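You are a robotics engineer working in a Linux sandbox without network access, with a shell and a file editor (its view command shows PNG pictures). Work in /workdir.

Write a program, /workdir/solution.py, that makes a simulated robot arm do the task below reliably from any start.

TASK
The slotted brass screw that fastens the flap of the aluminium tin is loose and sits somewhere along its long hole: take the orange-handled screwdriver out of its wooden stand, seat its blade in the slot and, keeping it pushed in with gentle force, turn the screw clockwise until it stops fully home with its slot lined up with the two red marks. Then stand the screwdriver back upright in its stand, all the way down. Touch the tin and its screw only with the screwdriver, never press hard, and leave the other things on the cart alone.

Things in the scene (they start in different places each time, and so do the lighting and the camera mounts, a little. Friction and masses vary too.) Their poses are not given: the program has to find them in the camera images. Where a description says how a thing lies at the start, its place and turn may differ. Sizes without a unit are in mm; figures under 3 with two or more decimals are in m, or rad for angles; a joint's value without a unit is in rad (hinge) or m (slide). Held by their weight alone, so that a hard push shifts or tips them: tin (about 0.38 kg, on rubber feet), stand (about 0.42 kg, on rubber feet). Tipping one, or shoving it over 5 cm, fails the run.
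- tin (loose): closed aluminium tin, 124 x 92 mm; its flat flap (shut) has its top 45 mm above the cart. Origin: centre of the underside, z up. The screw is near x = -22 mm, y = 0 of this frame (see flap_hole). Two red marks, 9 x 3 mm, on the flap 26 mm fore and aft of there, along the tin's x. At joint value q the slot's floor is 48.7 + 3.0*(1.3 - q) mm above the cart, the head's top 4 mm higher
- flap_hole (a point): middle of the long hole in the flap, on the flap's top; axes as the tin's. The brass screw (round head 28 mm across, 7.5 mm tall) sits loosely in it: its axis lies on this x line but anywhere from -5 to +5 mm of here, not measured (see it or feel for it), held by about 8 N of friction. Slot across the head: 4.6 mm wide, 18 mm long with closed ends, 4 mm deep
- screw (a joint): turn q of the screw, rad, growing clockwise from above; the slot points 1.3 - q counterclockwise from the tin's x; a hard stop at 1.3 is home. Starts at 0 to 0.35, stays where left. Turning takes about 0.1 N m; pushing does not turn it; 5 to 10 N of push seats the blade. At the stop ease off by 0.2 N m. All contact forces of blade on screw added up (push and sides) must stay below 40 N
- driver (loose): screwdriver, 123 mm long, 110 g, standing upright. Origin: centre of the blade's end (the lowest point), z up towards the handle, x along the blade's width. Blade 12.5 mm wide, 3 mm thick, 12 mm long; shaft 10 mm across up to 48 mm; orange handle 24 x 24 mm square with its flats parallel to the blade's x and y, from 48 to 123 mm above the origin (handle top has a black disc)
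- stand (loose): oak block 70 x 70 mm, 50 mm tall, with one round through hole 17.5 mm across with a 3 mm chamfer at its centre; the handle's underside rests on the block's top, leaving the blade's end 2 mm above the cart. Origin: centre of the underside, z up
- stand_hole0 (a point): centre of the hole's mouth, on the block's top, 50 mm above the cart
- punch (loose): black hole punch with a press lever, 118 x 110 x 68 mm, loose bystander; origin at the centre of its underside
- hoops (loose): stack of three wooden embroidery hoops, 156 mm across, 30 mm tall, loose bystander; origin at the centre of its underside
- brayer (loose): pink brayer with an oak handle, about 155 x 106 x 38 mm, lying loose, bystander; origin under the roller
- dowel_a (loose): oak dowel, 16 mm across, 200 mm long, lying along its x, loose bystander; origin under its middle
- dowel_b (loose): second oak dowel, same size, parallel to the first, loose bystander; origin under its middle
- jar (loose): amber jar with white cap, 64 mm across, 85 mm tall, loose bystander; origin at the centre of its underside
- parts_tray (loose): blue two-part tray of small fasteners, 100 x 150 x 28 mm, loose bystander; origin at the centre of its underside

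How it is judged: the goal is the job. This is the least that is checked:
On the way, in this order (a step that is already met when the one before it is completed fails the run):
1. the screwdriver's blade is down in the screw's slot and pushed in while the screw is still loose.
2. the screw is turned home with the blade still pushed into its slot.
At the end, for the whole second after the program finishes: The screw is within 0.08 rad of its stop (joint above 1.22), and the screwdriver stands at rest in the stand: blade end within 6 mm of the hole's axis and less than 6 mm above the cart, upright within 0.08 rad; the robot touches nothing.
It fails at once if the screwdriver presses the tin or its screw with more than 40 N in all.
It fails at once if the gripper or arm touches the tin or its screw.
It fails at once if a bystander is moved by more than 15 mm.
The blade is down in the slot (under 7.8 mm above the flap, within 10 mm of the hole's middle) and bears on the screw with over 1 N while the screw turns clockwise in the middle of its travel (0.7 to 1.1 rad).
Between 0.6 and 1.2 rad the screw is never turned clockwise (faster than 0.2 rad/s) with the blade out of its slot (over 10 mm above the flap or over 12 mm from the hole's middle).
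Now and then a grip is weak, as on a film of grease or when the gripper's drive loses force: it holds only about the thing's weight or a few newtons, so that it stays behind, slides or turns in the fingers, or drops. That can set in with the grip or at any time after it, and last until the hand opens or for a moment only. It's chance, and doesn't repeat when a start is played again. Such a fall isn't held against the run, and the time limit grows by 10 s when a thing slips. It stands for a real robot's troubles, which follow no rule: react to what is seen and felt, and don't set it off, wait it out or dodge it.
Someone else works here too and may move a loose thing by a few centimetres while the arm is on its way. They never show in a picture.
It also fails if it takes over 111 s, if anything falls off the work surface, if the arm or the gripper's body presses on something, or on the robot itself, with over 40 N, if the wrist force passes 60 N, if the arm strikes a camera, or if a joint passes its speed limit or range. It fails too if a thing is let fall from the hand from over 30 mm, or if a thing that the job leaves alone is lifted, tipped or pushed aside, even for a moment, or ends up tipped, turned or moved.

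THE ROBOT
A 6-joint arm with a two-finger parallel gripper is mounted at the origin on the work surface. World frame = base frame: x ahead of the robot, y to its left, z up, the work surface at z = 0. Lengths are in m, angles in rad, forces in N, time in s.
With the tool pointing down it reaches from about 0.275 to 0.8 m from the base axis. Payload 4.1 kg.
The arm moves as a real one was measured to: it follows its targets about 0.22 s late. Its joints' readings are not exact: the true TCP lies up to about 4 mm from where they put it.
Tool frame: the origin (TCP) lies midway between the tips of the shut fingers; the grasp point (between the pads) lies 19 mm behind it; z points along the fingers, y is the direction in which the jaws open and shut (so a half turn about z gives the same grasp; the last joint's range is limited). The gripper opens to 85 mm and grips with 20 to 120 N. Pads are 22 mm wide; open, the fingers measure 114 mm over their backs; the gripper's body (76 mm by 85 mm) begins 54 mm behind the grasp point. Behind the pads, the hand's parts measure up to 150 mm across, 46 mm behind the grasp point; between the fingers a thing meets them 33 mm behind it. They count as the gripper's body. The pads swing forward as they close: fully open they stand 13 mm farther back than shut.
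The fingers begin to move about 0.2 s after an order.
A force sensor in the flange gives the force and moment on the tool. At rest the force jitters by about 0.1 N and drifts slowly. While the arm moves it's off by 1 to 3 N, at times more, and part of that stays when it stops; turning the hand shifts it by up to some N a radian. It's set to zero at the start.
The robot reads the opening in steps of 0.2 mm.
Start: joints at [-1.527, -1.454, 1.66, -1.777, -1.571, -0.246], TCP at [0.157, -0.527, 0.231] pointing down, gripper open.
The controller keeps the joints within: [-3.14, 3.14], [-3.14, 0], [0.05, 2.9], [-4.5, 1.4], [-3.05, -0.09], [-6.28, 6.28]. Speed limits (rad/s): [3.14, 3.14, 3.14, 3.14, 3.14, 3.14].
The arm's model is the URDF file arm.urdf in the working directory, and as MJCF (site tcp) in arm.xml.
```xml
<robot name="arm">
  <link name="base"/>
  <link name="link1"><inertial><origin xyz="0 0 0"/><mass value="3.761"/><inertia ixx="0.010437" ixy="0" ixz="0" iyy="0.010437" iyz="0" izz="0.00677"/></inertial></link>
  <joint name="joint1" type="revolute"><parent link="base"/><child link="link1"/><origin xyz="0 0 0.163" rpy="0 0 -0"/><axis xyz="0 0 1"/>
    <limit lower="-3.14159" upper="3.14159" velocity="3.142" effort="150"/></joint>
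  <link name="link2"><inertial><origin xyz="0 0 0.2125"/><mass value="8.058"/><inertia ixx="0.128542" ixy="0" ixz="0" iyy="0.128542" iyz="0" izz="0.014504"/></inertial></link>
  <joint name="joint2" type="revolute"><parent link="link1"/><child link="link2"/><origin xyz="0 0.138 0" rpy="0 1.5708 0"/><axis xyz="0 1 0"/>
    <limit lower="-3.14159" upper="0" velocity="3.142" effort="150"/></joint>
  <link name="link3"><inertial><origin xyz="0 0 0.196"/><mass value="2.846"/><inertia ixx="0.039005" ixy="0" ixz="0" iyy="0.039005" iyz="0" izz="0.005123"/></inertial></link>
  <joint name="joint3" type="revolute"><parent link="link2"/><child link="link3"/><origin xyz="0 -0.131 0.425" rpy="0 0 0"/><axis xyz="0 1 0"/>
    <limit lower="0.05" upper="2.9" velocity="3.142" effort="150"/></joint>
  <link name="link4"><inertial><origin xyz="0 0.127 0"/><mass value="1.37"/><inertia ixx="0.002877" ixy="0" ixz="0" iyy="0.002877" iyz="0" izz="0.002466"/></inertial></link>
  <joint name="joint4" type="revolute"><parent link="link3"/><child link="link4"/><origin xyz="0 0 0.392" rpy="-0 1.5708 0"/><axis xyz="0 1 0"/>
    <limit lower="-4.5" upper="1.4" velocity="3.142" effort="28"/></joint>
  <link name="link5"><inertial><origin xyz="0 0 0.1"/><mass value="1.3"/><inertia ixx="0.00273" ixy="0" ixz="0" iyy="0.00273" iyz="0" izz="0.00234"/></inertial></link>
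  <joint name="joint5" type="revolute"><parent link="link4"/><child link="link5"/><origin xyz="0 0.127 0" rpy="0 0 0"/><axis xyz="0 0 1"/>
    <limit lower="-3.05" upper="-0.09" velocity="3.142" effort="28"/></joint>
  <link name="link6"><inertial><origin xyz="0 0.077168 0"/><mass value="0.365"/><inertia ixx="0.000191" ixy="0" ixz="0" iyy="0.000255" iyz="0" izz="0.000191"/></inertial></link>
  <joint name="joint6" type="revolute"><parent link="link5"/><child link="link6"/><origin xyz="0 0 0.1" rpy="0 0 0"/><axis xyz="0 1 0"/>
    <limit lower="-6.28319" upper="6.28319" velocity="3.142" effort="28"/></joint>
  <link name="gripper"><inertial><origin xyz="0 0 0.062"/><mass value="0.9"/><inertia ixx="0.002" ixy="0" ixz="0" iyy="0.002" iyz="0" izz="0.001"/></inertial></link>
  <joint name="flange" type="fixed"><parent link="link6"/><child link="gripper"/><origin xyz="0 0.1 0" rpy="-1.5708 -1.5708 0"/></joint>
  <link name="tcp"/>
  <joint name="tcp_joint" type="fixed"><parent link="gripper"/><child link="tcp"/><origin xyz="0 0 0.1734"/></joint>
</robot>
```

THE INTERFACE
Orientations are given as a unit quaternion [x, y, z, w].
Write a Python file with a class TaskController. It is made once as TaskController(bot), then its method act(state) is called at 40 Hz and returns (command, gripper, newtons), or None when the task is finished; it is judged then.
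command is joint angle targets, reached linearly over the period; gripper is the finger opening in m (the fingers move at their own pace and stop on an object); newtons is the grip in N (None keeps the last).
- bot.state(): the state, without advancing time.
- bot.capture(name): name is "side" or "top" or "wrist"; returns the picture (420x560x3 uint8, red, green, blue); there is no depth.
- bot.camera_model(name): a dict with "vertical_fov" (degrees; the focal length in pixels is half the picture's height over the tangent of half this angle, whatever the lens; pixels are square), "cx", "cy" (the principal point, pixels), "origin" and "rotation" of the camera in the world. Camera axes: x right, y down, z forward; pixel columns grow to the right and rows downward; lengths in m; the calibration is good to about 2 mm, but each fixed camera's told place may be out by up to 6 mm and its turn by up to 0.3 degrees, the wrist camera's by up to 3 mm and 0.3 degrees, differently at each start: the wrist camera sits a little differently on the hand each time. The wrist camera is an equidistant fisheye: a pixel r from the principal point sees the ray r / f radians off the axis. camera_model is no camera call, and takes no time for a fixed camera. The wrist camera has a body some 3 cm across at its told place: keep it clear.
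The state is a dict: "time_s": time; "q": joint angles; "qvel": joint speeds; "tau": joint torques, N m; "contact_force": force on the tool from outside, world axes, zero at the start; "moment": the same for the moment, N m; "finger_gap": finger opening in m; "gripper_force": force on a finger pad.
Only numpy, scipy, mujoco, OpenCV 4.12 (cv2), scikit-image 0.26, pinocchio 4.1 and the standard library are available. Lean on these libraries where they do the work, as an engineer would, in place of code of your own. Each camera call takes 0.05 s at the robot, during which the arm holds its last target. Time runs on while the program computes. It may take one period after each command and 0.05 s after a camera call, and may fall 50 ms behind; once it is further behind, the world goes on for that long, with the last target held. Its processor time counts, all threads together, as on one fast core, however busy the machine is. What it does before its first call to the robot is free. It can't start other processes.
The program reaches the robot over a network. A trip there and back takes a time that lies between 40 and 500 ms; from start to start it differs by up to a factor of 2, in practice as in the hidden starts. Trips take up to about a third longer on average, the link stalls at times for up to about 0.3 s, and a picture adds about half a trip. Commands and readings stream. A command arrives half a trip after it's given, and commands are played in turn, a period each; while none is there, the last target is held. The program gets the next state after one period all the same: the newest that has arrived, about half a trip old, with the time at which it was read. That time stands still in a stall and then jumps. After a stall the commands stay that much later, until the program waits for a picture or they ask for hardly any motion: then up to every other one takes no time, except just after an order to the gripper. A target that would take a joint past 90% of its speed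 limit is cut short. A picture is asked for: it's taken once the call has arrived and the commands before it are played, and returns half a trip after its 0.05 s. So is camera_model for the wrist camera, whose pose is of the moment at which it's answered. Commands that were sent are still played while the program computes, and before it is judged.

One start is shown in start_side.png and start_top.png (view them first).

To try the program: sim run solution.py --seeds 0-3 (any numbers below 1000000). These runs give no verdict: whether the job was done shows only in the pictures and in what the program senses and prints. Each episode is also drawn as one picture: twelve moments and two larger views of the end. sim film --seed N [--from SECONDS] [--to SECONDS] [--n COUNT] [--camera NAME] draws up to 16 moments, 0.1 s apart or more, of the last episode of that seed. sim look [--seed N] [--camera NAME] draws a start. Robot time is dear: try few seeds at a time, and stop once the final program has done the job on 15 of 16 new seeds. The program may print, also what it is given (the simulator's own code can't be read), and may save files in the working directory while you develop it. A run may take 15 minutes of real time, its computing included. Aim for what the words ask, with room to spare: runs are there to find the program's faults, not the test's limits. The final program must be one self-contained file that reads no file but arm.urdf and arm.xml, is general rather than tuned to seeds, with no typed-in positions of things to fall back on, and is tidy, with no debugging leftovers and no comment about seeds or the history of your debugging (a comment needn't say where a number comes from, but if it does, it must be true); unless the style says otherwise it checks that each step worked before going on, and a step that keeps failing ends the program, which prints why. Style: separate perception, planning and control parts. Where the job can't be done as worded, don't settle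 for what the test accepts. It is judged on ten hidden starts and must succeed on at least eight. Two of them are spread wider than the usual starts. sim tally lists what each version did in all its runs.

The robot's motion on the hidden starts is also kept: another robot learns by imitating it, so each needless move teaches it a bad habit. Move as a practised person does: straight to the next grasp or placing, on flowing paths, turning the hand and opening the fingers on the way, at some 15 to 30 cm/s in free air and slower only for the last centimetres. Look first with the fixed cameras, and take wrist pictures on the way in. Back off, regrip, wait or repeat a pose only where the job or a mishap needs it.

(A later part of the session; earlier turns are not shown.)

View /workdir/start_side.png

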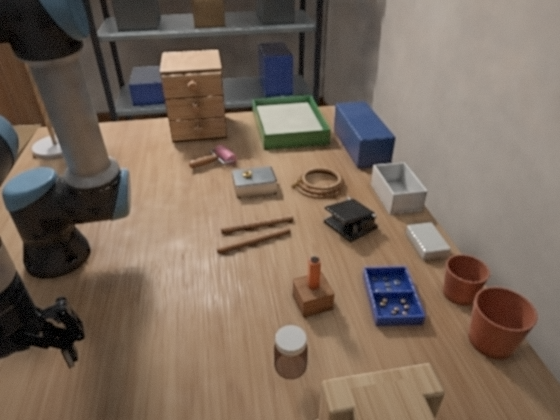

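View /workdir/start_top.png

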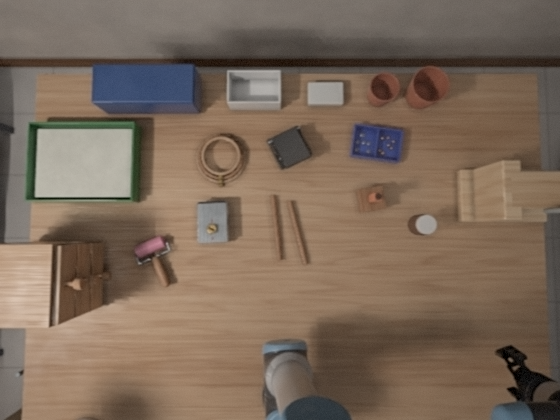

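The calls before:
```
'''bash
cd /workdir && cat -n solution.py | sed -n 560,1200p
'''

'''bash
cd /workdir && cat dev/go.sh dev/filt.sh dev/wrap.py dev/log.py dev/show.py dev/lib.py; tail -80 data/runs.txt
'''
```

```text
   560	
   561	def on_grey(views, points):
   562	    """Which of the points lie on something grey, such as the tin, in every view."""
   563	    warmths = [tones(view.image)[1] for view in views]
   564	    return np.all([view.sample(points, warmth) < 0.5 * np.median(warmth)
   565	                   for view, warmth in zip(views, warmths)], axis=0)
   566	
   567	
   568	def measure_fallen_driver(views, findings):
   569	    """The handle's middle, and the yaw and dip of the way to the blade, or None.
   570	
   571	    A box is fitted to the extent of the orange outlines; the side on which the shaft's edges
   572	    show is the blade's. The shaft's middle line then joins the fit, to fix the dip.
   573	    """
   574	    corners = np.array([(x, y, z) for x in (-1, 1) for y in (-1, 1) for z in (-1, 1)])
   575	    angles = np.arange(16) * np.pi / 8
   576	    directions = np.array([np.cos(angles), np.sin(angles)])
   577	    extents = [(outline @ directions).max(axis=0) for outline, _, _ in findings]
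   578	    layers = [colour_edges(view.image) for view in views]
   579	
   580	    def placed(points, p):
   581	        return p[:3] + points @ (rot_z(p[3]) @ rot_y(p[4])).T
   582	
   583	    def box_misses(p):
   584	        box = placed(corners * p[[5, 6, 6]], p)
   585	        return np.concatenate([(view.project(box) @ directions).max(axis=0) - extent
   586	                               for view, extent in zip(views, extents)])
   587	
   588	    def find_shaft(view, layer, stretch, p):
   589	        """How clearly two edges show a shaft's width apart, a pixel between them, their normal."""
   590	        axis = placed(stretch, p)
   591	        ends, offsets = view.project(axis), np.arange(-22, 22.1, 0.25)
   592	        radius = np.linalg.norm(view.project(axis[0] + 0.005 * view.rot[:, 0]) - ends[0])
   593	        (left, normal), (right, _) = (edge_profiles(layer, ends, offsets + side)
   594	                                      for side in (-radius, radius))
   595	        offset, evidence = peak(np.sqrt(left * right), offsets)
   596	        return evidence, ends.mean(axis=0) + offset * normal, normal
   597	
   598	    scale = np.array([0.01, 0.01, 0.01, 0.2, 0.2, 0.01, 0.01])
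   599	    params = least_squares(box_misses, np.r_[findings[-1][1], findings[-1][2], 0.0, 0.0365, 0.011],
   600	                           loss="soft_l1", x_scale=scale).x
   601	    stretch = np.array([(0.05, 0, 0), (0.07, 0, 0)])
   602	    shafts = {end: [find_shaft(view, layer, end * stretch, params) for view, layer in zip(views, layers)]
   603	              for end in (-1, 1)}
   604	    end = max(shafts, key=lambda end: sum(shaft[0] for shaft in shafts[end]))
   605	
   606	    def misses(p):
   607	        middle = placed(end * stretch.mean(axis=0), p)
   608	        return np.r_[box_misses(p), [3 * (view.project(middle) - pixel) @ normal
   609	                                     for view, (_, pixel, normal) in zip(views, shafts[end])]]
   610	
   611	    fit = least_squares(misses, params, loss="soft_l1", x_scale=scale)
   612	    print("fallen fit", params, fit.x, fit.fun[-len(views):], np.median(np.abs(fit.fun)), {e: [round(x[0]) for x in v] for e, v in shafts.items()})  # DEV
   613	    if np.median(np.abs(fit.fun)) > 2.5 or abs(fit.x[5] - 0.0365) > 0.006:
   614	        return None
   615	    centre, yaw, dip = fit.x[:3], fit.x[3] + np.pi * (end < 0), fit.x[4] * end
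   616	    if abs(centre[2] - 0.012) < 0.006 and abs(dip) < 0.08:
   617	        return along_sight(views[0], centre, 0.012), yaw, 0.0
   618	    return centre, yaw, dip
   619	
   620	
   621	# =============================================================================================
   622	# Planning
   623	# =============================================================================================
   624	
   625	class Arm:
   626	    """Kinematics and stiffness of the arm."""
   627	    JOINT_STIFFNESS = np.array([6200, 6200, 6200, 1160, 1160, 1160])    # N m / rad, measured
   628	
   629	    def __init__(self):
   630	        self.model = mujoco.MjModel.from_xml_path("arm.xml")
   631	        self.data = mujoco.MjData(self.model)
   632	
   633	    def pose(self, q):
   634	        self.data.qpos[:] = q
   635	        mujoco.mj_kinematics(self.model, self.data)
   636	        return self.data.site("tcp").xpos.copy(), self.data.site("tcp").xmat.reshape(3, 3).copy()
   637	
   638	    def jacobian(self, q, point):
   639	        self.pose(q)
   640	        mujoco.mj_comPos(self.model, self.data)
   641	        jacobian = np.zeros((6, 6))
   642	        mujoco.mj_jac(self.model, self.data, jacobian[:3], jacobian[3:], point,
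   643	                      self.model.body("gripper").id)
   644	        return jacobian
   645	
   646	    def joints(self, position, rot, start):
   647	        """The joint angles near start that put the tool at the pose, or None."""
   648	        q = np.array(start)
   649	        for _ in range(30):
   650	            now, now_rot = self.pose(q)
   651	            error = np.r_[position - now, Rotation.from_matrix(rot @ now_rot.T).as_rotvec()]
   652	            if np.abs(error).max() < 1e-6:
   653	                low, high = self.model.jnt_range.T
   654	                return q if np.all((q > low + 0.02) & (q < high - 0.02)) else None
   655	            q += np.clip(np.linalg.solve(self.jacobian(q, now), error), -0.3, 0.3)
   656	        return None
   657	
   658	    def compliance(self, q, point):
   659	        """How far a point on the tool gives way per newton (3 x 3)."""
   660	        linear = self.jacobian(q, point)[:3]
   661	        return linear / self.JOINT_STIFFNESS @ linear.T
   662	
   663	
   664	def smoothstep(u):
   665	    u = np.clip(u, 0, 1)
   666	    return u * u * (3 - 2 * u)
   667	
   668	
   669	@dataclass
   670	class Pose:
   671	    """A pose of the tool; see hand_rot for the two angles."""
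   672	    position: np.ndarray
   673	    yaw: float
   674	    lean: float = 0.0
   675	
   676	    @property
   677	    def rot(self):
   678	        return hand_rot(self.yaw, self.lean)
   679	
   680	    def shifted(self, offset):
   681	        return Pose(self.position + offset, self.yaw, self.lean)
   682	
   683	    def tip(self, hold):
   684	        return self.position + self.rot @ hold.tip
   685	
   686	
   687	def upright_pose(hold, tip, yaw):
   688	    """The tool pose that holds the driver upright with its blade's end at tip."""
   689	    return Pose(tip - hand_rot(yaw, hold.pitch) @ hold.tip, yaw, hold.pitch)
   690	
   691	
   692	def plan_path(start, goal, via, speed, turning):
   693	    """Tool poses, one per period, on a curve that the via points round off.
   694	
   695	    The hand turns during the share of the time given by turning.
   696	    """
   697	    points = np.array([start.position, *via, goal.position])
   698	    degree = min(3, len(points) - 1)
   699	    knots = np.r_[[0] * degree, np.linspace(0, 1, len(points) - degree + 1), [1] * degree]
   700	    curve = BSpline(knots, points, degree)(np.linspace(0, 1, 400))
   701	    lengths = np.r_[0, np.cumsum(np.linalg.norm(np.diff(curve, axis=0), axis=1) + 1e-12)]
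   702	    turn = np.array([goal.yaw - start.yaw, goal.lean - start.lean])
   703	    ramp = np.clip(np.sqrt(lengths[-1] / 0.45), 0.15, 0.5)
   704	    duration = max(lengths[-1] / speed + ramp, 2 * ramp,
   705	                   np.linalg.norm(turn) / 1.1 / (turning[1] - turning[0]))
   706	    times = np.arange(DT / 2, duration, DT)
   707	    progress = np.cumsum(smoothstep(times / ramp) * smoothstep((times[-1] + DT / 2 - times) / ramp))
   708	    distances = progress / progress[-1] * lengths[-1]
   709	    positions = np.stack([np.interp(distances, lengths, axis) for axis in curve.T], axis=-1)
   710	    shares = smoothstep((times / times[-1] - turning[0]) / (turning[1] - turning[0]))
   711	    return [Pose(position, *([start.yaw, start.lean] + share * turn))
   712	            for position, share in zip(positions, shares)]
   713	
   714	
   715	def carry_via(start, goal, height):
   716	    """Via points that take the tool straight up, across at the height, and down to the goal."""
   717	    a, b = start.position, goal.position
   718	    distance = level_distance(a, b)
   719	    if distance < 0.08:
   720	        return [at_height(a, b[2]), at_height((a + b) / 2, b[2])] if a[2] < b[2] - 0.01 else []
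   721	    across = [at_height(a + share * (b - a), height) for share in (0.02 / distance, 1 - 0.04 / distance)]
   722	    return [at_height(a, height)] * int(a[2] < height - 0.02) + across
   723	
   724	
   725	def fallen_grasp(centre, yaw, dip, offset):
   726	    """How to take a fallen driver, offset towards its blade: the tool pose and the hold.
   727	
   728	    The hand leans back a little over the handle's top, so that it need not lie level to hold
   729	    the driver upright; the wrist camera is then on its upper side.
   730	    """
   731	    pitch = -np.clip(np.pi / 2 - dip - 0.4, 0, 1.2)
   732	    lean = np.pi / 2 - dip + pitch
   733	    hand_yaw = nearest(yaw + np.pi, 0, 2 * np.pi)
   734	    rot, axis = hand_rot(hand_yaw, lean), rot_z(yaw) @ rot_y(dip)[:, 0]
   735	    gripped = centre + offset * axis
   736	    position = gripped + 0.008 * rot[:, 2]
   737	    position[2] = max(position[2], gripped[2] - 0.0095 + 0.011 * np.sin(lean))
   738	    return Pose(position, hand_yaw, lean), Hold((centre + 0.0855 * axis - position) @ rot, pitch)
   739	
   740	
   741	def finger_room(grasp):
   742	    """Points at the height of the tin's flap that the fingers sweep on their way to a grasp."""
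   743	    spots = level_grid(np.linspace(-0.012, 0.028, 5), np.r_[-0.045:-0.02:3j, 0.02:0.045:3j], 0.0)
   744	    return at_height(grasp.position, FLAP_Z) + spots @ rot_z(grasp.yaw).T
   745	
   746	
   747	# =============================================================================================
   748	# Control
   749	# =============================================================================================
   750	
   751	FREE_SPEED = 0.28
   752	OPEN, READY = 0.085, 0.055  # finger openings: wide, and on the way to the handle
   753	GRIP = 60.0
   754	GRASP_Z = 0.082             # TCP height that takes the handle deep between the pads
   755	LOOK_Z = 0.145              # TCP height for the wrist picture of the standing driver
   756	CARRY_Z = 0.103             # height of the blade's end while it is carried
   757	PUSH = 6.5
   758	AIM_TRIM = np.array([-0.0003, -0.0005, 0.0])    # mean miss of the wrist camera's aim, measured
   759	SENSOR_TO_TCP = 0.273
   760	WRIST_INERTIA = 0.215       # kg m2 at the last joint, measured
   761	CONTACT_GIVE = np.diag([1e-4, 1e-4, 5e-5])      # m / N of grip and contact together
   762	TRIES = 4
   763	
   764	
   765	class Failure(Exception):
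   766	    """The job cannot go on."""
   767	
   768	
   769	class Setback(Exception):
   770	    """A step did not work and may be tried again."""
   771	
   772	
   773	class Lost(Setback):
   774	    """The driver is neither in the fingers nor known to be in its stand."""
   775	
   776	
   777	class Robot:
   778	    """Motion, touch and cameras. Every motion is a generator that yields once per period."""
   779	
   780	    def __init__(self, bot):
   781	        self.bot = bot
   782	        self.arm = Arm()
   783	        self.fixed_models = {name: bot.camera_model(name) for name in ("top", "side")}
   784	        self.wrist_model = bot.camera_model("wrist")
   785	        self.state = bot.state()
   786	        self.history = deque([self.state], maxlen=40)
   787	        self.q = np.array(self.state["q"])
   788	        position, rot = self.arm.pose(self.q)
   789	        self.target = Pose(position, yaw_of(rot))
   790	        self.mount = rot.T @ (self.wrist_model["origin"] - position)
   791	        self.mount_rot = rot.T @ Rotation.from_quat(self.wrist_model["rotation"]).as_matrix()
   792	        self.opening = OPEN
   793	        self.holding = False
   794	        self.faltered = False       # the grip has been weak since the driver was last seen
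   795	        self.zero = np.zeros(6)
   796	
   797	    # ---- Senses ----
   798	
   799	    def update(self, state):
   800	        if state["time_s"] > self.state["time_s"]:
   801	            self.history.append(state)
   802	        self.state = state
   803	        self.faltered |= self.holding and self.grip_weak()
   804	
   805	    def recent(self, key, samples):
   806	        return np.array([state[key] for state in list(self.history)[-samples:]])
   807	
   808	    def measured_pose(self):
   809	        return self.arm.pose(self.state["q"])
   810	
   811	    def measured_yaw(self):
   812	        return nearest(yaw_of(self.measured_pose()[1]), self.target.yaw, 2 * np.pi)
   813	
   814	    def measured_tip(self, hold):
   815	        position, rot = self.measured_pose()
   816	        return position + rot @ hold.tip
   817	
   818	    def wrench(self, samples):
   819	        return np.r_[self.recent("contact_force", samples).mean(axis=0),
   820	                     self.recent("moment", samples).mean(axis=0)]
   821	
   822	    def tare(self):
   823	        self.zero = self.wrench(1)
   824	
   825	    def tip_force(self, hold):
   826	        """Force on the blade; sideways it is taken from the moment, which drifts less."""
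   827	        wrench = self.wrench(2) - self.zero
   828	        lever = SENSOR_TO_TCP + hold.tip[2]
   829	        return np.array([-wrench[4] / lever, wrench[3] / lever, wrench[2]])
   830	
   831	    def twist(self):
   832	        """Clockwise torque on the driver, from the last joint, whose reading does not drift."""
   833	        times = self.recent("time_s", 7)
   834	        torques, speeds = self.recent("tau", 7)[:, 5], self.recent("qvel", 7)[:, 5]
   835	        impulse = trapezoid(torques, times) - WRIST_INERTIA * (speeds[-1] - speeds[0])
   836	        return impulse / (times[-1] - times[0])
   837	
   838	    def grip_weak(self):
   839	        return self.state["gripper_force"] < 0.85 * GRIP
   840	
   841	    def check_holding(self):
   842	        if self.holding and self.state["finger_gap"] < 0.018:
   843	            self.holding = False
   844	            raise Lost("the screwdriver slipped out of the fingers")
   845	
   846	    def fixed_view(self, name):
   847	        model = self.fixed_models[name]
   848	        return View(self.bot.capture(name), model, np.array(model["origin"]),
   849	                    Rotation.from_quat(model["rotation"]).as_matrix(), False)
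   850	
   851	    def lag(self):
   852	        return np.linalg.norm(self.measured_pose()[0] - self.target.position)
   853	
   854	    def snapshot(self):
   855	        """A wrist picture, as a view in the tool frame and as one in the world.
   856	
   857	        The arm is still closing in on its target, exponentially, and the exposure falls a
   858	        little past halfway between the readings before and after the call.
< truncated lines 300-365 >
...       if not self.grip_weak():
   925	                self.holding, self.faltered = True, False
   926	                return
   927	            yield from self.release(opening)
   928	        yield from self.release(READY)
   929	        raise Lost("the fingers got no firm hold of the handle")
   930	
   931	
   932	class Press:
   933	    """Keeps the blade pushed on the screw, free of side force, while the hand turns.
   934	
   935	    Position and force of the same reading tell where the blade would rest unloaded; the
   936	    target is set beyond that place by what arm and contact give under the wanted push.
   937	    The screw starts to follow, and so to sink, at the yaw bite.
   938	    """
   939	
   940	    def __init__(self, robot, hold, bite):
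   941	        self.robot, self.hold, self.bite = robot, hold, bite
   942	        self.give = (robot.arm.compliance(robot.q, robot.measured_tip(hold)) + CONTACT_GIVE) @ UP
   943	        self.rest = self.unloaded_tip()
   944	        self.start_z = self.rest[2]
   945	
   946	    def sinking(self, yaw):
   947	        return SCREW_LEAD * max(self.bite - yaw, 0) * UP
   948	
   949	    def unloaded_tip(self):
   950	        robot = self.robot
   951	        return (robot.measured_tip(self.hold) + CONTACT_GIVE @ robot.tip_force(self.hold)
   952	                + self.sinking(robot.measured_yaw()))
   953	
   954	    def slipping(self):
   955	        """Whether the grip has gone weak or the handle gives way between the pads."""
   956	        return self.robot.faltered or self.rest[2] < self.start_z - 0.001
   957	
   958	    def step(self, yaw, push=PUSH):
   959	        self.rest += 0.25 * (self.unloaded_tip() - self.rest)
   960	        lean = self.robot.target.lean
   961	        tip = self.rest - self.sinking(yaw) - push * self.give
   962	        yield from self.robot.step(Pose(tip - hand_rot(yaw, lean) @ self.hold.tip, yaw, lean))
   963	
   964	    def ease_off(self):
   965	        """Unwind the torque, within the blade's play, and take the push off."""
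   966	        yaw = self.robot.measured_yaw()
   967	        for share in np.linspace(0, 1, 12):
   968	            yield from self.step(yaw + 0.15 * smoothstep(share), PUSH * (1 - share))
   969	
   970	
   971	class Job:
   972	    """The steps of the task, their checks, and the choice of the next step."""
   973	
   974	    def __init__(self, robot):
   975	        self.robot = robot
   976	        self.stand = None           # a point on the axis of the stand's hole
   977	        self.rest_z = TIP_REST_Z    # where the arm finds the blade's end when it is in the stand
   978	        self.screw = None
   979	        self.hold = None
   980	        self.blade_turn = 0.0       # yaw of the hand less that of the blade's width
   981	        self.grasp_yaw = 0.0        # the driver is taken with the hand's yaw close to this
   982	        self.fit_for_work = False   # whether the present hold is good enough to drive the screw
   983	        self.lost_at = None
   984	        self.screw_home = False
   985	
   986	    def run(self):
   987	        self.survey()
   988	        setbacks = Counter()
   989	        verdict = None
   990	        while step := self.next_step(work=not self.screw_home and verdict is None):
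   991	            try:
   992	                yield from step()
   993	            except Setback as setback:
   994	                print(f"{step.__name__}: {setback}")
   995	                if isinstance(setback, Lost):
   996	                    self.hold, self.lost_at = None, self.robot.measured_pose()[0]
   997	                setbacks[step] += 1
   998	                if setbacks[step] >= TRIES:
   999	                    verdict = f"{step.__name__} keeps failing: {setback}"
  1000	                    if step != self.drive_screw:
  1001	                        break
  1002	        if verdict:
  1003	            raise Failure(verdict)
  1004	        print("The screw is home and the screwdriver is back in its stand.")
  1005	
  1006	    def next_step(self, work):
  1007	        if self.lost_at is not None:
  1008	            return self.find_driver
  1009	        if self.hold is None:
  1010	            return self.take_driver if work else None
  1011	        return self.drive_screw if work and self.fit_for_work else self.return_driver
  1012	
  1013	    def survey(self):
  1014	        robot = self.robot
  1015	        robot.mount = robot.mount + measure_mount_shift(robot.snapshot()[0])
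  1016	        for _ in range(TRIES):
  1017	            top, side = robot.fixed_view("top"), robot.fixed_view("side")
  1018	            tin, self.stand = locate_tin(top), locate_driver(top, side)
  1019	            if tin is not None and self.stand is not None:
  1020	                loose = SCREW_TRAVEL - 0.175
  1021	                self.screw = Screw(at_height(tin[0], head_height(loose)), tin[1] + loose, tin[1])
  1022	                return
  1023	        raise Failure("the fixed cameras do not show the tin and the screwdriver")
  1024	
  1025	    # ---- The driver in the hand ----
  1026	
  1027	    def see_hold(self, view):
  1028	        """Measure how the driver sits in the fingers, and judge whether that will do."""
  1029	        hold = measure_hold(view, self.hold)
  1030	        if hold is None:
  1031	            self.fit_for_work = False
  1032	            raise Setback("cannot make out the screwdriver in the fingers")
  1033	        slide = hold.tip[2] - self.hold.tip[2]
  1034	        if abs(slide) < 0.003 and not self.robot.faltered:
  1035	            self.rest_z -= slide    # the picture has changed, the driver's true place has not
  1036	        self.hold = hold
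  1037	        self.robot.faltered = self.robot.grip_weak()
  1038	        if abs(hold.pitch) > 0.06 or abs(hold.tip[0]) > 0.007 or hold.tip[2] > 0.094:
  1039	            self.fit_for_work = False
  1040	
  1041	    def need_working_hold(self):
  1042	        if not self.fit_for_work:
  1043	            raise Setback("the screwdriver has slipped in the fingers")
  1044	
  1045	    def look_past_driver(self, target, yaw, measure):
  1046	        """Carry the driver to just short of the target and take a wrist picture of both.
  1047	
  1048	        measure(view) gives a finding and its place. A driver that may have slipped is kept
  1049	        high. If the target is hidden behind the driver, look again from farther back.
  1050	        """
  1051	        robot = self.robot
  1052	        for back in (0.028, 0.065):
  1053	            secure = self.fit_for_work and not robot.faltered
  1054	            tip = at_height(target, target[2] + 0.022 if secure else CARRY_Z) - back * heading(yaw)
  1055	            goal = upright_pose(self.hold, tip, yaw)
  1056	            yield from robot.move(goal, carry_via(robot.target, goal, goal.position[2] - tip[2] + CARRY_Z),
  1057	                                  turning=(0.05, 0.95))
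  1058	            hand, view = yield from robot.look()
  1059	            robot.tare()
  1060	            self.see_hold(hand)
  1061	            finding, place = measure(view)
  1062	            axis = -robot.target.rot @ rot_y(self.hold.pitch) @ UP
  1063	            if place is not None and not behind_driver(view, robot.measured_tip(self.hold), axis,
  1064	                                                       place, 0.011):
  1065	                return finding
  1066	        raise Setback("the wrist camera does not show the target")
  1067	
  1068	    # ---- Taking the driver ----
  1069	
  1070	    def see_standing_driver(self):
  1071	        """Look at the stand from above: the driver's disc and yaw, or None."""
  1072	        robot = self.robot
  1073	        goal = Pose(at_height(self.stand, LOOK_Z), 0.0)
  1074	        if level_distance(goal.position, robot.target.position) > 0.015:
  1075	            yield from robot.move(goal, [goal.position + 0.03 * UP
  1076	                                         + 0.2 * at_height(robot.target.position - goal.position, 0)])
  1077	        _, view = yield from robot.look()
  1078	        return measure_handle(view, self.stand)
  1079	
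  1080	    def take_driver(self):
  1081	        robot = self.robot
  1082	        handle = yield from self.see_standing_driver()
  1083	        if handle is None:
  1084	            raise Lost("the screwdriver is not where it was")
  1085	        self.stand, yaw = handle[0], nearest(handle[1], self.grasp_yaw, np.pi / 2)
  1086	        robot.opening = READY
  1087	        yield from robot.move(Pose(at_height(self.stand, GRASP_Z), yaw), speed=0.15, turning=(0, 0.8),
  1088	                              via=[at_height(self.stand, z) for z in (LOOK_Z, LOOK_Z - 0.02)])
  1089	        yield from robot.wait(0.1)
  1090	        yield from robot.grip()
  1091	        self.hold, self.blade_turn = Hold((GRASP_Z - TIP_REST_Z) * UP), 0.0
  1092	        self.rest_z, self.fit_for_work = TIP_REST_Z, False
  1093	        clear = robot.target.shifted((CARRY_Z - TIP_REST_Z) * UP)
  1094	        yield from robot.move(clear.shifted(-0.008 * heading(yaw)),
  1095	                              [clear.position - z * UP for z in (0.04, 0.01)])
  1096	        hand, _ = robot.snapshot()
  1097	        self.fit_for_work = not robot.faltered
  1098	        self.see_hold(hand)
  1099	        self.need_working_hold()
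  1100	        self.blade_turn = measure_blade_turn(hand, self.hold)
  1101	
  1102	    # ---- Driving the screw ----
  1103	
  1104	    def drive_screw(self):
  1105	        def measure(view):
  1106	            screw = measure_screw(view, self.screw.centre, self.rest_z - TIP_REST_Z)
  1107	            return screw, screw and screw.centre
  1108	
  1109	        yaw = nearest(self.screw.slot_yaw + self.blade_turn, self.robot.target.yaw / 2 + 0.3, np.pi)
  1110	        self.screw = yield from self.look_past_driver(self.screw.centre, yaw, measure)
  1111	        if self.robot.faltered and self.blade_turn:
  1112	            self.fit_for_work = False
  1113	        self.need_working_hold()
  1114	        yaw = nearest(self.screw.slot_yaw + self.blade_turn, yaw, np.pi)
  1115	        yield from self.seat_blade(yaw)
  1116	        yield from self.turn_home(yaw)
  1117	
  1118	    def seat_blade(self, yaw):
  1119	        """Set the blade down in the slot; if it lands on the head, try a little to each side."""
  1120	        robot = self.robot
  1121	        centre = self.screw.centre + hand_rot(yaw) @ AIM_TRIM
  1122	        top = centre[2]
  1123	        across = heading(self.screw.slot_yaw + np.pi / 2)
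  1124	        for offset in (0, -0.0018, 0.0018):
  1125	            goal = upright_pose(self.hold, at_height(centre, top + 0.0015) + offset * across, yaw)
  1126	            here = robot.target.position
  1127	            via = (at_height(goal.position, here[2] - 0.005) if here[2] > goal.position[2] + 0.005
  1128	                   else at_height(here, goal.position[2] + 0.003))
  1129	            yield from robot.move(goal, [via], turning=(0, 0.8))
  1130	            yield from robot.feel_down(self.hold, 3.0, top - 0.018)
  1131	            depth = top - robot.measured_tip(self.hold)[2]
  1132	            print("depth", depth * 1e3, robot.tip_force(self.hold))  # DEV
  1133	            if robot.faltered or not 0.002 < depth < 0.007:
  1134	                hand, view = robot.snapshot()
  1135	                if not any(mark_shows(view, mark) for mark in self.screw.marks):
  1136	                    raise Setback("the tin has been moved")
  1137	                if robot.faltered or depth > 0.007:
  1138	                    self.see_hold(hand)
  1139	                    yield from self.regrip_on_screw()
  1140	                    depth = top - robot.measured_tip(self.hold)[2]
  1141	            if depth > 0.002:
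  1142	                return
  1143	        self.blade_turn = np.pi / 2 - self.blade_turn
  1144	        raise Setback("the blade does not go into the slot")
  1145	
  1146	    def regrip_on_screw(self):
  1147	        """With the driver standing on the screw, open a little and close again.
  1148	
  1149	        That is safe only if its thin side faces the pads, which then catch it as it leans.
  1150	        """
  1151	        robot = self.robot
  1152	        if self.blade_turn:
  1153	            self.fit_for_work = False
  1154	        self.need_working_hold()
  1155	        print("The grip is slipping: taking it anew.")
  1156	        yield from robot.release(0.035)
  1157	        yield from robot.grip()
  1158	        robot.faltered = True
  1159	        self.see_hold(robot.snapshot()[0])
  1160	        self.need_working_hold()
  1161	        yield from robot.feel_down(self.hold, 3.0, robot.measured_tip(self.hold)[2] - 0.004)
  1162	
  1163	    def turn_home(self, yaw):
  1164	        """Turn the screw against its stop, which has to be felt where the marks put it."""
  1165	        bite = yaw - BLADE_PLAY
  1166	        home = bite - self.screw.remaining
  1167	        for _ in range(TRIES):
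  1168	            press = Press(self.robot, self.hold, bite)
  1169	            outcome = yield from self.turn_until_stop(press, home)
  1170	            self.screw.slot_yaw = self.screw.marks_yaw + np.clip(
  1171	                self.robot.measured_yaw() - home, 0, bite - home)
  1172	            yield from press.ease_off()
  1173	            self.screw_home = outcome == "home"
  1174	            if self.robot.faltered or outcome == "slip":
  1175	                yield from self.regrip_on_screw()
  1176	            if self.screw_home:
  1177	                return
  1178	            if outcome != "slip":
  1179	                raise Setback(outcome)
  1180	        raise Setback("the grip keeps slipping on the screw")
  1181	
  1182	    def turn_until_stop(self, press, home):
  1183	        """Turn briskly to just short of home, then gently. Returns how the turn ended."""
  1184	        robot = self.robot
  1185	        start = yaw = robot.target.yaw
  1186	        rate, running = 0.0, []
  1187	        for _ in range(4):
  1188	            yield from press.step(yaw)
  1189	        while not press.slipping():
  1190	            measured, twist = robot.measured_yaw(), robot.twist()
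  1191	            if start - measured > 0.3 and measured > home + 0.02:
  1192	                running.append(twist)
  1193	            usual = np.median(running) if len(running) > 10 else 0.085
  1194	            if twist > usual + 0.03 and measured < home + 0.02:
  1195	                print("stop", measured - home, yaw - home, twist, usual, robot.state["time_s"])  # DEV
  1196	                return "home"
  1197	            if len(running) > 3 and min(running[-4:]) > 0.17:
  1198	                return "the screw sticks short of the marks"
  1199	            if usual < 0.025 or measured < home - 0.25:
  1200	                return "the blade turns without taking the screw to its stop"
```

```text
cd /workdir; cat solution.py dev/wrap.py $2 > dev/run.py; sim run dev/run.py --seeds $1 2>&1 | grep -v 'drawn, picture' | tee -a data/runs.txt
grep -v -E '^    (head|handle|screw Screw|fallen [0-9])|printed:' | sed -E 's/([0-9]\.[0-9]{3})[0-9]+/\1/g; s/\(forces smoothed.*limit\)//'

import pickle as _pk, traceback as _tb, hashlib as _h
np.set_printoptions(precision=4,suppress=True,linewidth=170)
_TC=TaskController
class _Bot:
    def __init__(s,b): s.b=b; s.pics=[]
    def state(s): return s.b.state()
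    def camera_model(s,n): return s.b.camera_model(n)
    def capture(s,n):
        im=s.b.capture(n); s.pics.append((n,im,s.b.state())); return im
class TaskController:
    def __init__(s,bot):
        s.b=_Bot(bot); s.c=_TC(s.b); s.log=[]
        s.id=_h.md5(np.array(s.c.robot.fixed_models['top']['origin']).tobytes()).hexdigest()[:4]; print('ID',s.id)
    def act(s,st):
        try: r=s.c.act(st)
        except Exception: print(_tb.format_exc()); r=None
        ro=s.c.robot; g=s.c.steps; names=[]
        while g is not None and hasattr(g,'gi_code'): names.append(g.gi_code.co_name); g=g.gi_yieldfrom
        s.log.append(dict(st,cmd=ro.q.copy(),open=ro.opening,zero=ro.zero,where=names))
        if r is None or len(s.log)%400==0:
            _pk.dump(dict(log=s.log,pics=s.b.pics,fixed=ro.fixed_models,wrist=ro.wrist_model,mount=ro.mount,mount_rot=ro.mount_rot),open(f'data/r_{s.id}.pkl','wb'))
        return r
import sys,pickle; sys.path.insert(0,'.')
from solution import *
np.set_printoptions(precision=2,suppress=True,linewidth=190)
d=pickle.load(open(f'data/r_{sys.argv[1]}.pkl','rb')); arm=Arm(); t0,t1,st=float(sys.argv[2]),float(sys.argv[3]),int(sys.argv[4])
for l in d['log'][::st]:
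    if t0<=l['time_s']<=t1:
        p,R=arm.pose(l['q']); pc,Rc=arm.pose(l['cmd']); w=np.r_[l['contact_force'],l['moment']]-l['zero']
        print('%.2f'%l['time_s'],p*1e3,(pc-p)*1e3,'yaw %.3f %.3f tau %.3f'%(yaw_of(R),yaw_of(Rc),l['tau'][5]),np.array([-w[4]/.353,w[3]/.353,w[2]]),'Mz %.3f'%w[5],'gap %.1f F %.1f'%(l['finger_gap']*1e3,l['gripper_force']),'/'.join(l['where'][1:3]))
import sys,pickle,cv2,numpy as np
rows=[]
for i in sys.argv[1:]:
    d=pickle.load(open(f'data/r_{i}.pkl','rb')); P=[p[1][90:370,120:380] for p in d['pics'] if p[0]=='wrist'][1:]
    for k in range(0,len(P),6):
        r=P[k:k+6]; rows.append(np.hstack(r+[P[0]*0]*(6-len(r))))
cv2.imwrite('data/m2.png',cv2.resize(np.vstack(rows)[...,::-1],None,fx=1.25,fy=1.25,interpolation=cv2.INTER_CUBIC))
import sys,pickle,glob; sys.path.insert(0,'/workdir')
from solution import *
import solution
np.set_printoptions(precision=3,suppress=True,linewidth=190)
arm=Arm()
def load(i): return pickle.load(open(f'/workdir/data/r_{i}.pkl','rb'))
def views(d):
    for n,im,st in d['pics']:
        if n=='wrist':
            h=View(im,d['wrist'],d['mount'],d['mount_rot'],True); p,R=arm.pose(st['q'])
            w=[l for l in d['log'] if l['time_s']<=st['time_s']-0.1]
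            yield h,h.placed(p,R),st,p,R,(w[-1]['where'] if w else [])
    find_driver: cannot make out how the screwdriver lies
    handle 0.076674625
    hole [ 0.6159 -0.2243  0.05  ] 0.011504059 [13.2688 15.2944 24.868  25.464 ] [ 0.7204 -1.377   0.3193 -2.0084] [ 2.9464 -0.3115]
    fallen 0.08 None
    fallen 0.08 None
    fallen 0.11067814 (array([ 0.5949, -0.2186,  0.025 ]), np.float64(0.0))
    fallen 0.16931832 (array([ 0.6029, -0.1956,  0.025 ]), np.float64(2.0943951023931953))
    fallen 0.10818747 (array([ 0.5999, -0.2166,  0.025 ]), np.float64(0.0))
    fallen fit [ 0.6149 -0.2166  0.094  -0.1416 -0.205   0.0088  0.0155] [ 0.6142 -0.2165  0.0915 -0.1264 -0.2551  0.0082  0.0158] [27.4263 -1.9074  0.0582] 2.8848103238568967 {-1: [1, 1, 1], 1: [1, 1, 1]}
    find_driver: cannot make out how the screwdriver lies
    handle 0.07460689
    hole [ 0.6159 -0.2246  0.05  ] 0.012746601 [15.4867 17.2628 25.5038 28.1051] [ 0.0612  0.3709 -0.4275  0.0848] [2.804  4.6143]
    fallen 0.08 None
    fallen 0.08 None
    fallen 0.098214746 (array([ 0.5947, -0.22  ,  0.025 ]), np.float64(0.0))
    fallen 0.17487928 (array([ 0.6027, -0.194 ,  0.025 ]), np.float64(2.0943951023931953))
    fallen 0.118171066 (array([ 0.6027, -0.221 ,  0.025 ]), np.float64(1.308996938995747))
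    fallen fit [ 0.6126 -0.2179  0.0956  1.3715  0.2359  0.0116  0.014 ] [ 0.6122 -0.2173  0.0921  1.3517  0.1348  0.0127  0.0137] [ 64.8718 -52.0421   0.3818] 3.106025018059171 {-1: [3, 2, 3], 1: [2, 2, 2]}
    find_driver: cannot make out how the screwdriver lies
    Giving up: find_driver keeps failing: cannot make out how the screwdriver lies
seed 26: ran (59.68 s, 0.17 s of it while the program computed)
  peaks (forces smoothed over 0.04 s; joint_speed as a share of its limit): {'wrist_N': 9.95, 'joint_speed': 0.66}
  printed:
    ID af84
    handle 0.25361812
    hold [-0.2703 -0.3645 80.7334  0.7901] 0.09198134544960018 0.2037759438665076
    blade 10.320787998412547 3.864700265865422
    hold [-0.2184 -0.3335 80.8755  2.2023] 0.11335973864119642 0.2508380395828587
    head 0.46744597
    screw [0.5301 0.2461 0.0555] 1.4105068754132506 1.2389576131574755
    depth 0.5653757757713151 [-0.2669 -0.3848  2.    ]
    depth 0.13998150733339487 [-1.1953 -0.1851  4.1803]
    depth 0.07485830007208927 [-0.7814 -0.2182  4.2321]
    drive_screw: the blade does not go into the slot
    hold [-0.1529 -0.2013 80.6392  0.868 ] 0.19567994442063286 0.4198670961359592
    head 0.45968172
    screw [0.5301 0.2454 0.0557] 1.380068342853068 1.2092700685502913
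    depth -0.058770572247110464 [-0.8951 -0.2757  4.0142]
    depth -0.054679273670893425 [-1.0955 -0.3012  4.2286]
    depth -0.04099248705793923 [-0.7619 -0.3262  4.2666]
    drive_screw: the blade does not go into the slot
    hold [-0.1694 -0.2334 80.5863  0.873 ] 0.13009876440161341 0.26709257944698295
    head 0.46147186
    screw [0.5297 0.2435 0.0558] 1.3964041748868428 1.2242365618535285
    depth 3.7924721176907097 [-1.0075 -0.2238  4.0418]
    stop -0.04366359197127201 -0.09094031050189955 0.10867743372924685 0.07729474183590307 29.4917
    INJECT drop return_driver 30.675
    return_driver: the grip went weak
    return_driver: the screwdriver slipped out of the fingers
    handle 0.114045635
    hole [ 0.6182 -0.1208  0.05  ] 0.045218986 [29.6263 35.3692 65.1143 88.1821] [ 0.3886 -0.0685  0.6212 -0.164 ] [-1.1835 -0.7005]
    fallen 0.18860787 (array([ 0.544 , -0.0942,  0.025 ]), np.float64(0.2617993877991494))
    fallen 0.1800907 (array([ 0.546 , -0.0982,  0.025 ]), np.float64(0.2617993877991494))
    fallen 0.18973455 (array([ 0.549 , -0.0922,  0.025 ]), np.float64(0.2617993877991494))
    fallen fit [ 0.545  -0.094   0.0137  0.3378 -0.0044  0.0353  0.0106] [ 0.5451 -0.0939  0.0141  0.328  -0.0134  0.0352  0.0105] [0.6098 0.1776 0.0124] 0.6186776529227327 {-1: [20, 21, 20], 1: [4, 3, 3]}
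    down [ 0.617  -0.1215  0.0036] 0.002 [ 1.1577 -1.5422  3.4526]
    handle 0.24855375
    final [ 0.0008 -0.0004  0.076 ]
    The screw is home and the screwdriver is back in its stand.
seed 27: ran (26.13 s, 0.13 s of it while the program computed)
  peaks (forces smoothed over 0.04 s; joint_speed as a share of its limit): {'wrist_N': 11.47, 'joint_speed': 0.54}; upsets: ['tin was moved 32 mm at 3.3 s']
  printed:
    ID 1aca
    handle 0.25757366
    hold [ 0.2051 -0.4034 81.4695  9.6714] 0.2272280409232234 0.4419705289232728
    blade 7.94886762239036 3.4285302718314234
    hold [ 0.7092 -0.4282 81.0747 10.9674] 0.12451756117239579 0.17812644337947262
    head 0.47605962
    screw [ 0.5586 -0.0194  0.0552] 1.0575324301347002 1.1911814995093928
    depth 3.669444674424163 [-1.3697  0.308   4.8266]
    stop -0.047395307912840745 -0.09015871770966027 0.10938681293534804 0.07842623326496878 16.45
    INJECT drop return_driver 17.6083
    return_driver: the screwdriver slipped out of the fingers
    handle 0.11146983
    hole [0.475 0.065 0.05 ] 0.08105618 [20.7781 31.9029 54.2639 84.1814] [-0.8573 -0.0598 -0.8747 -0.0661] [-0.285   0.6762]
    fallen 0.08 None
    fallen 0.08 None
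    fallen 0.08 None
    Giving up: the screwdriver has fallen out of sight
4 run
```

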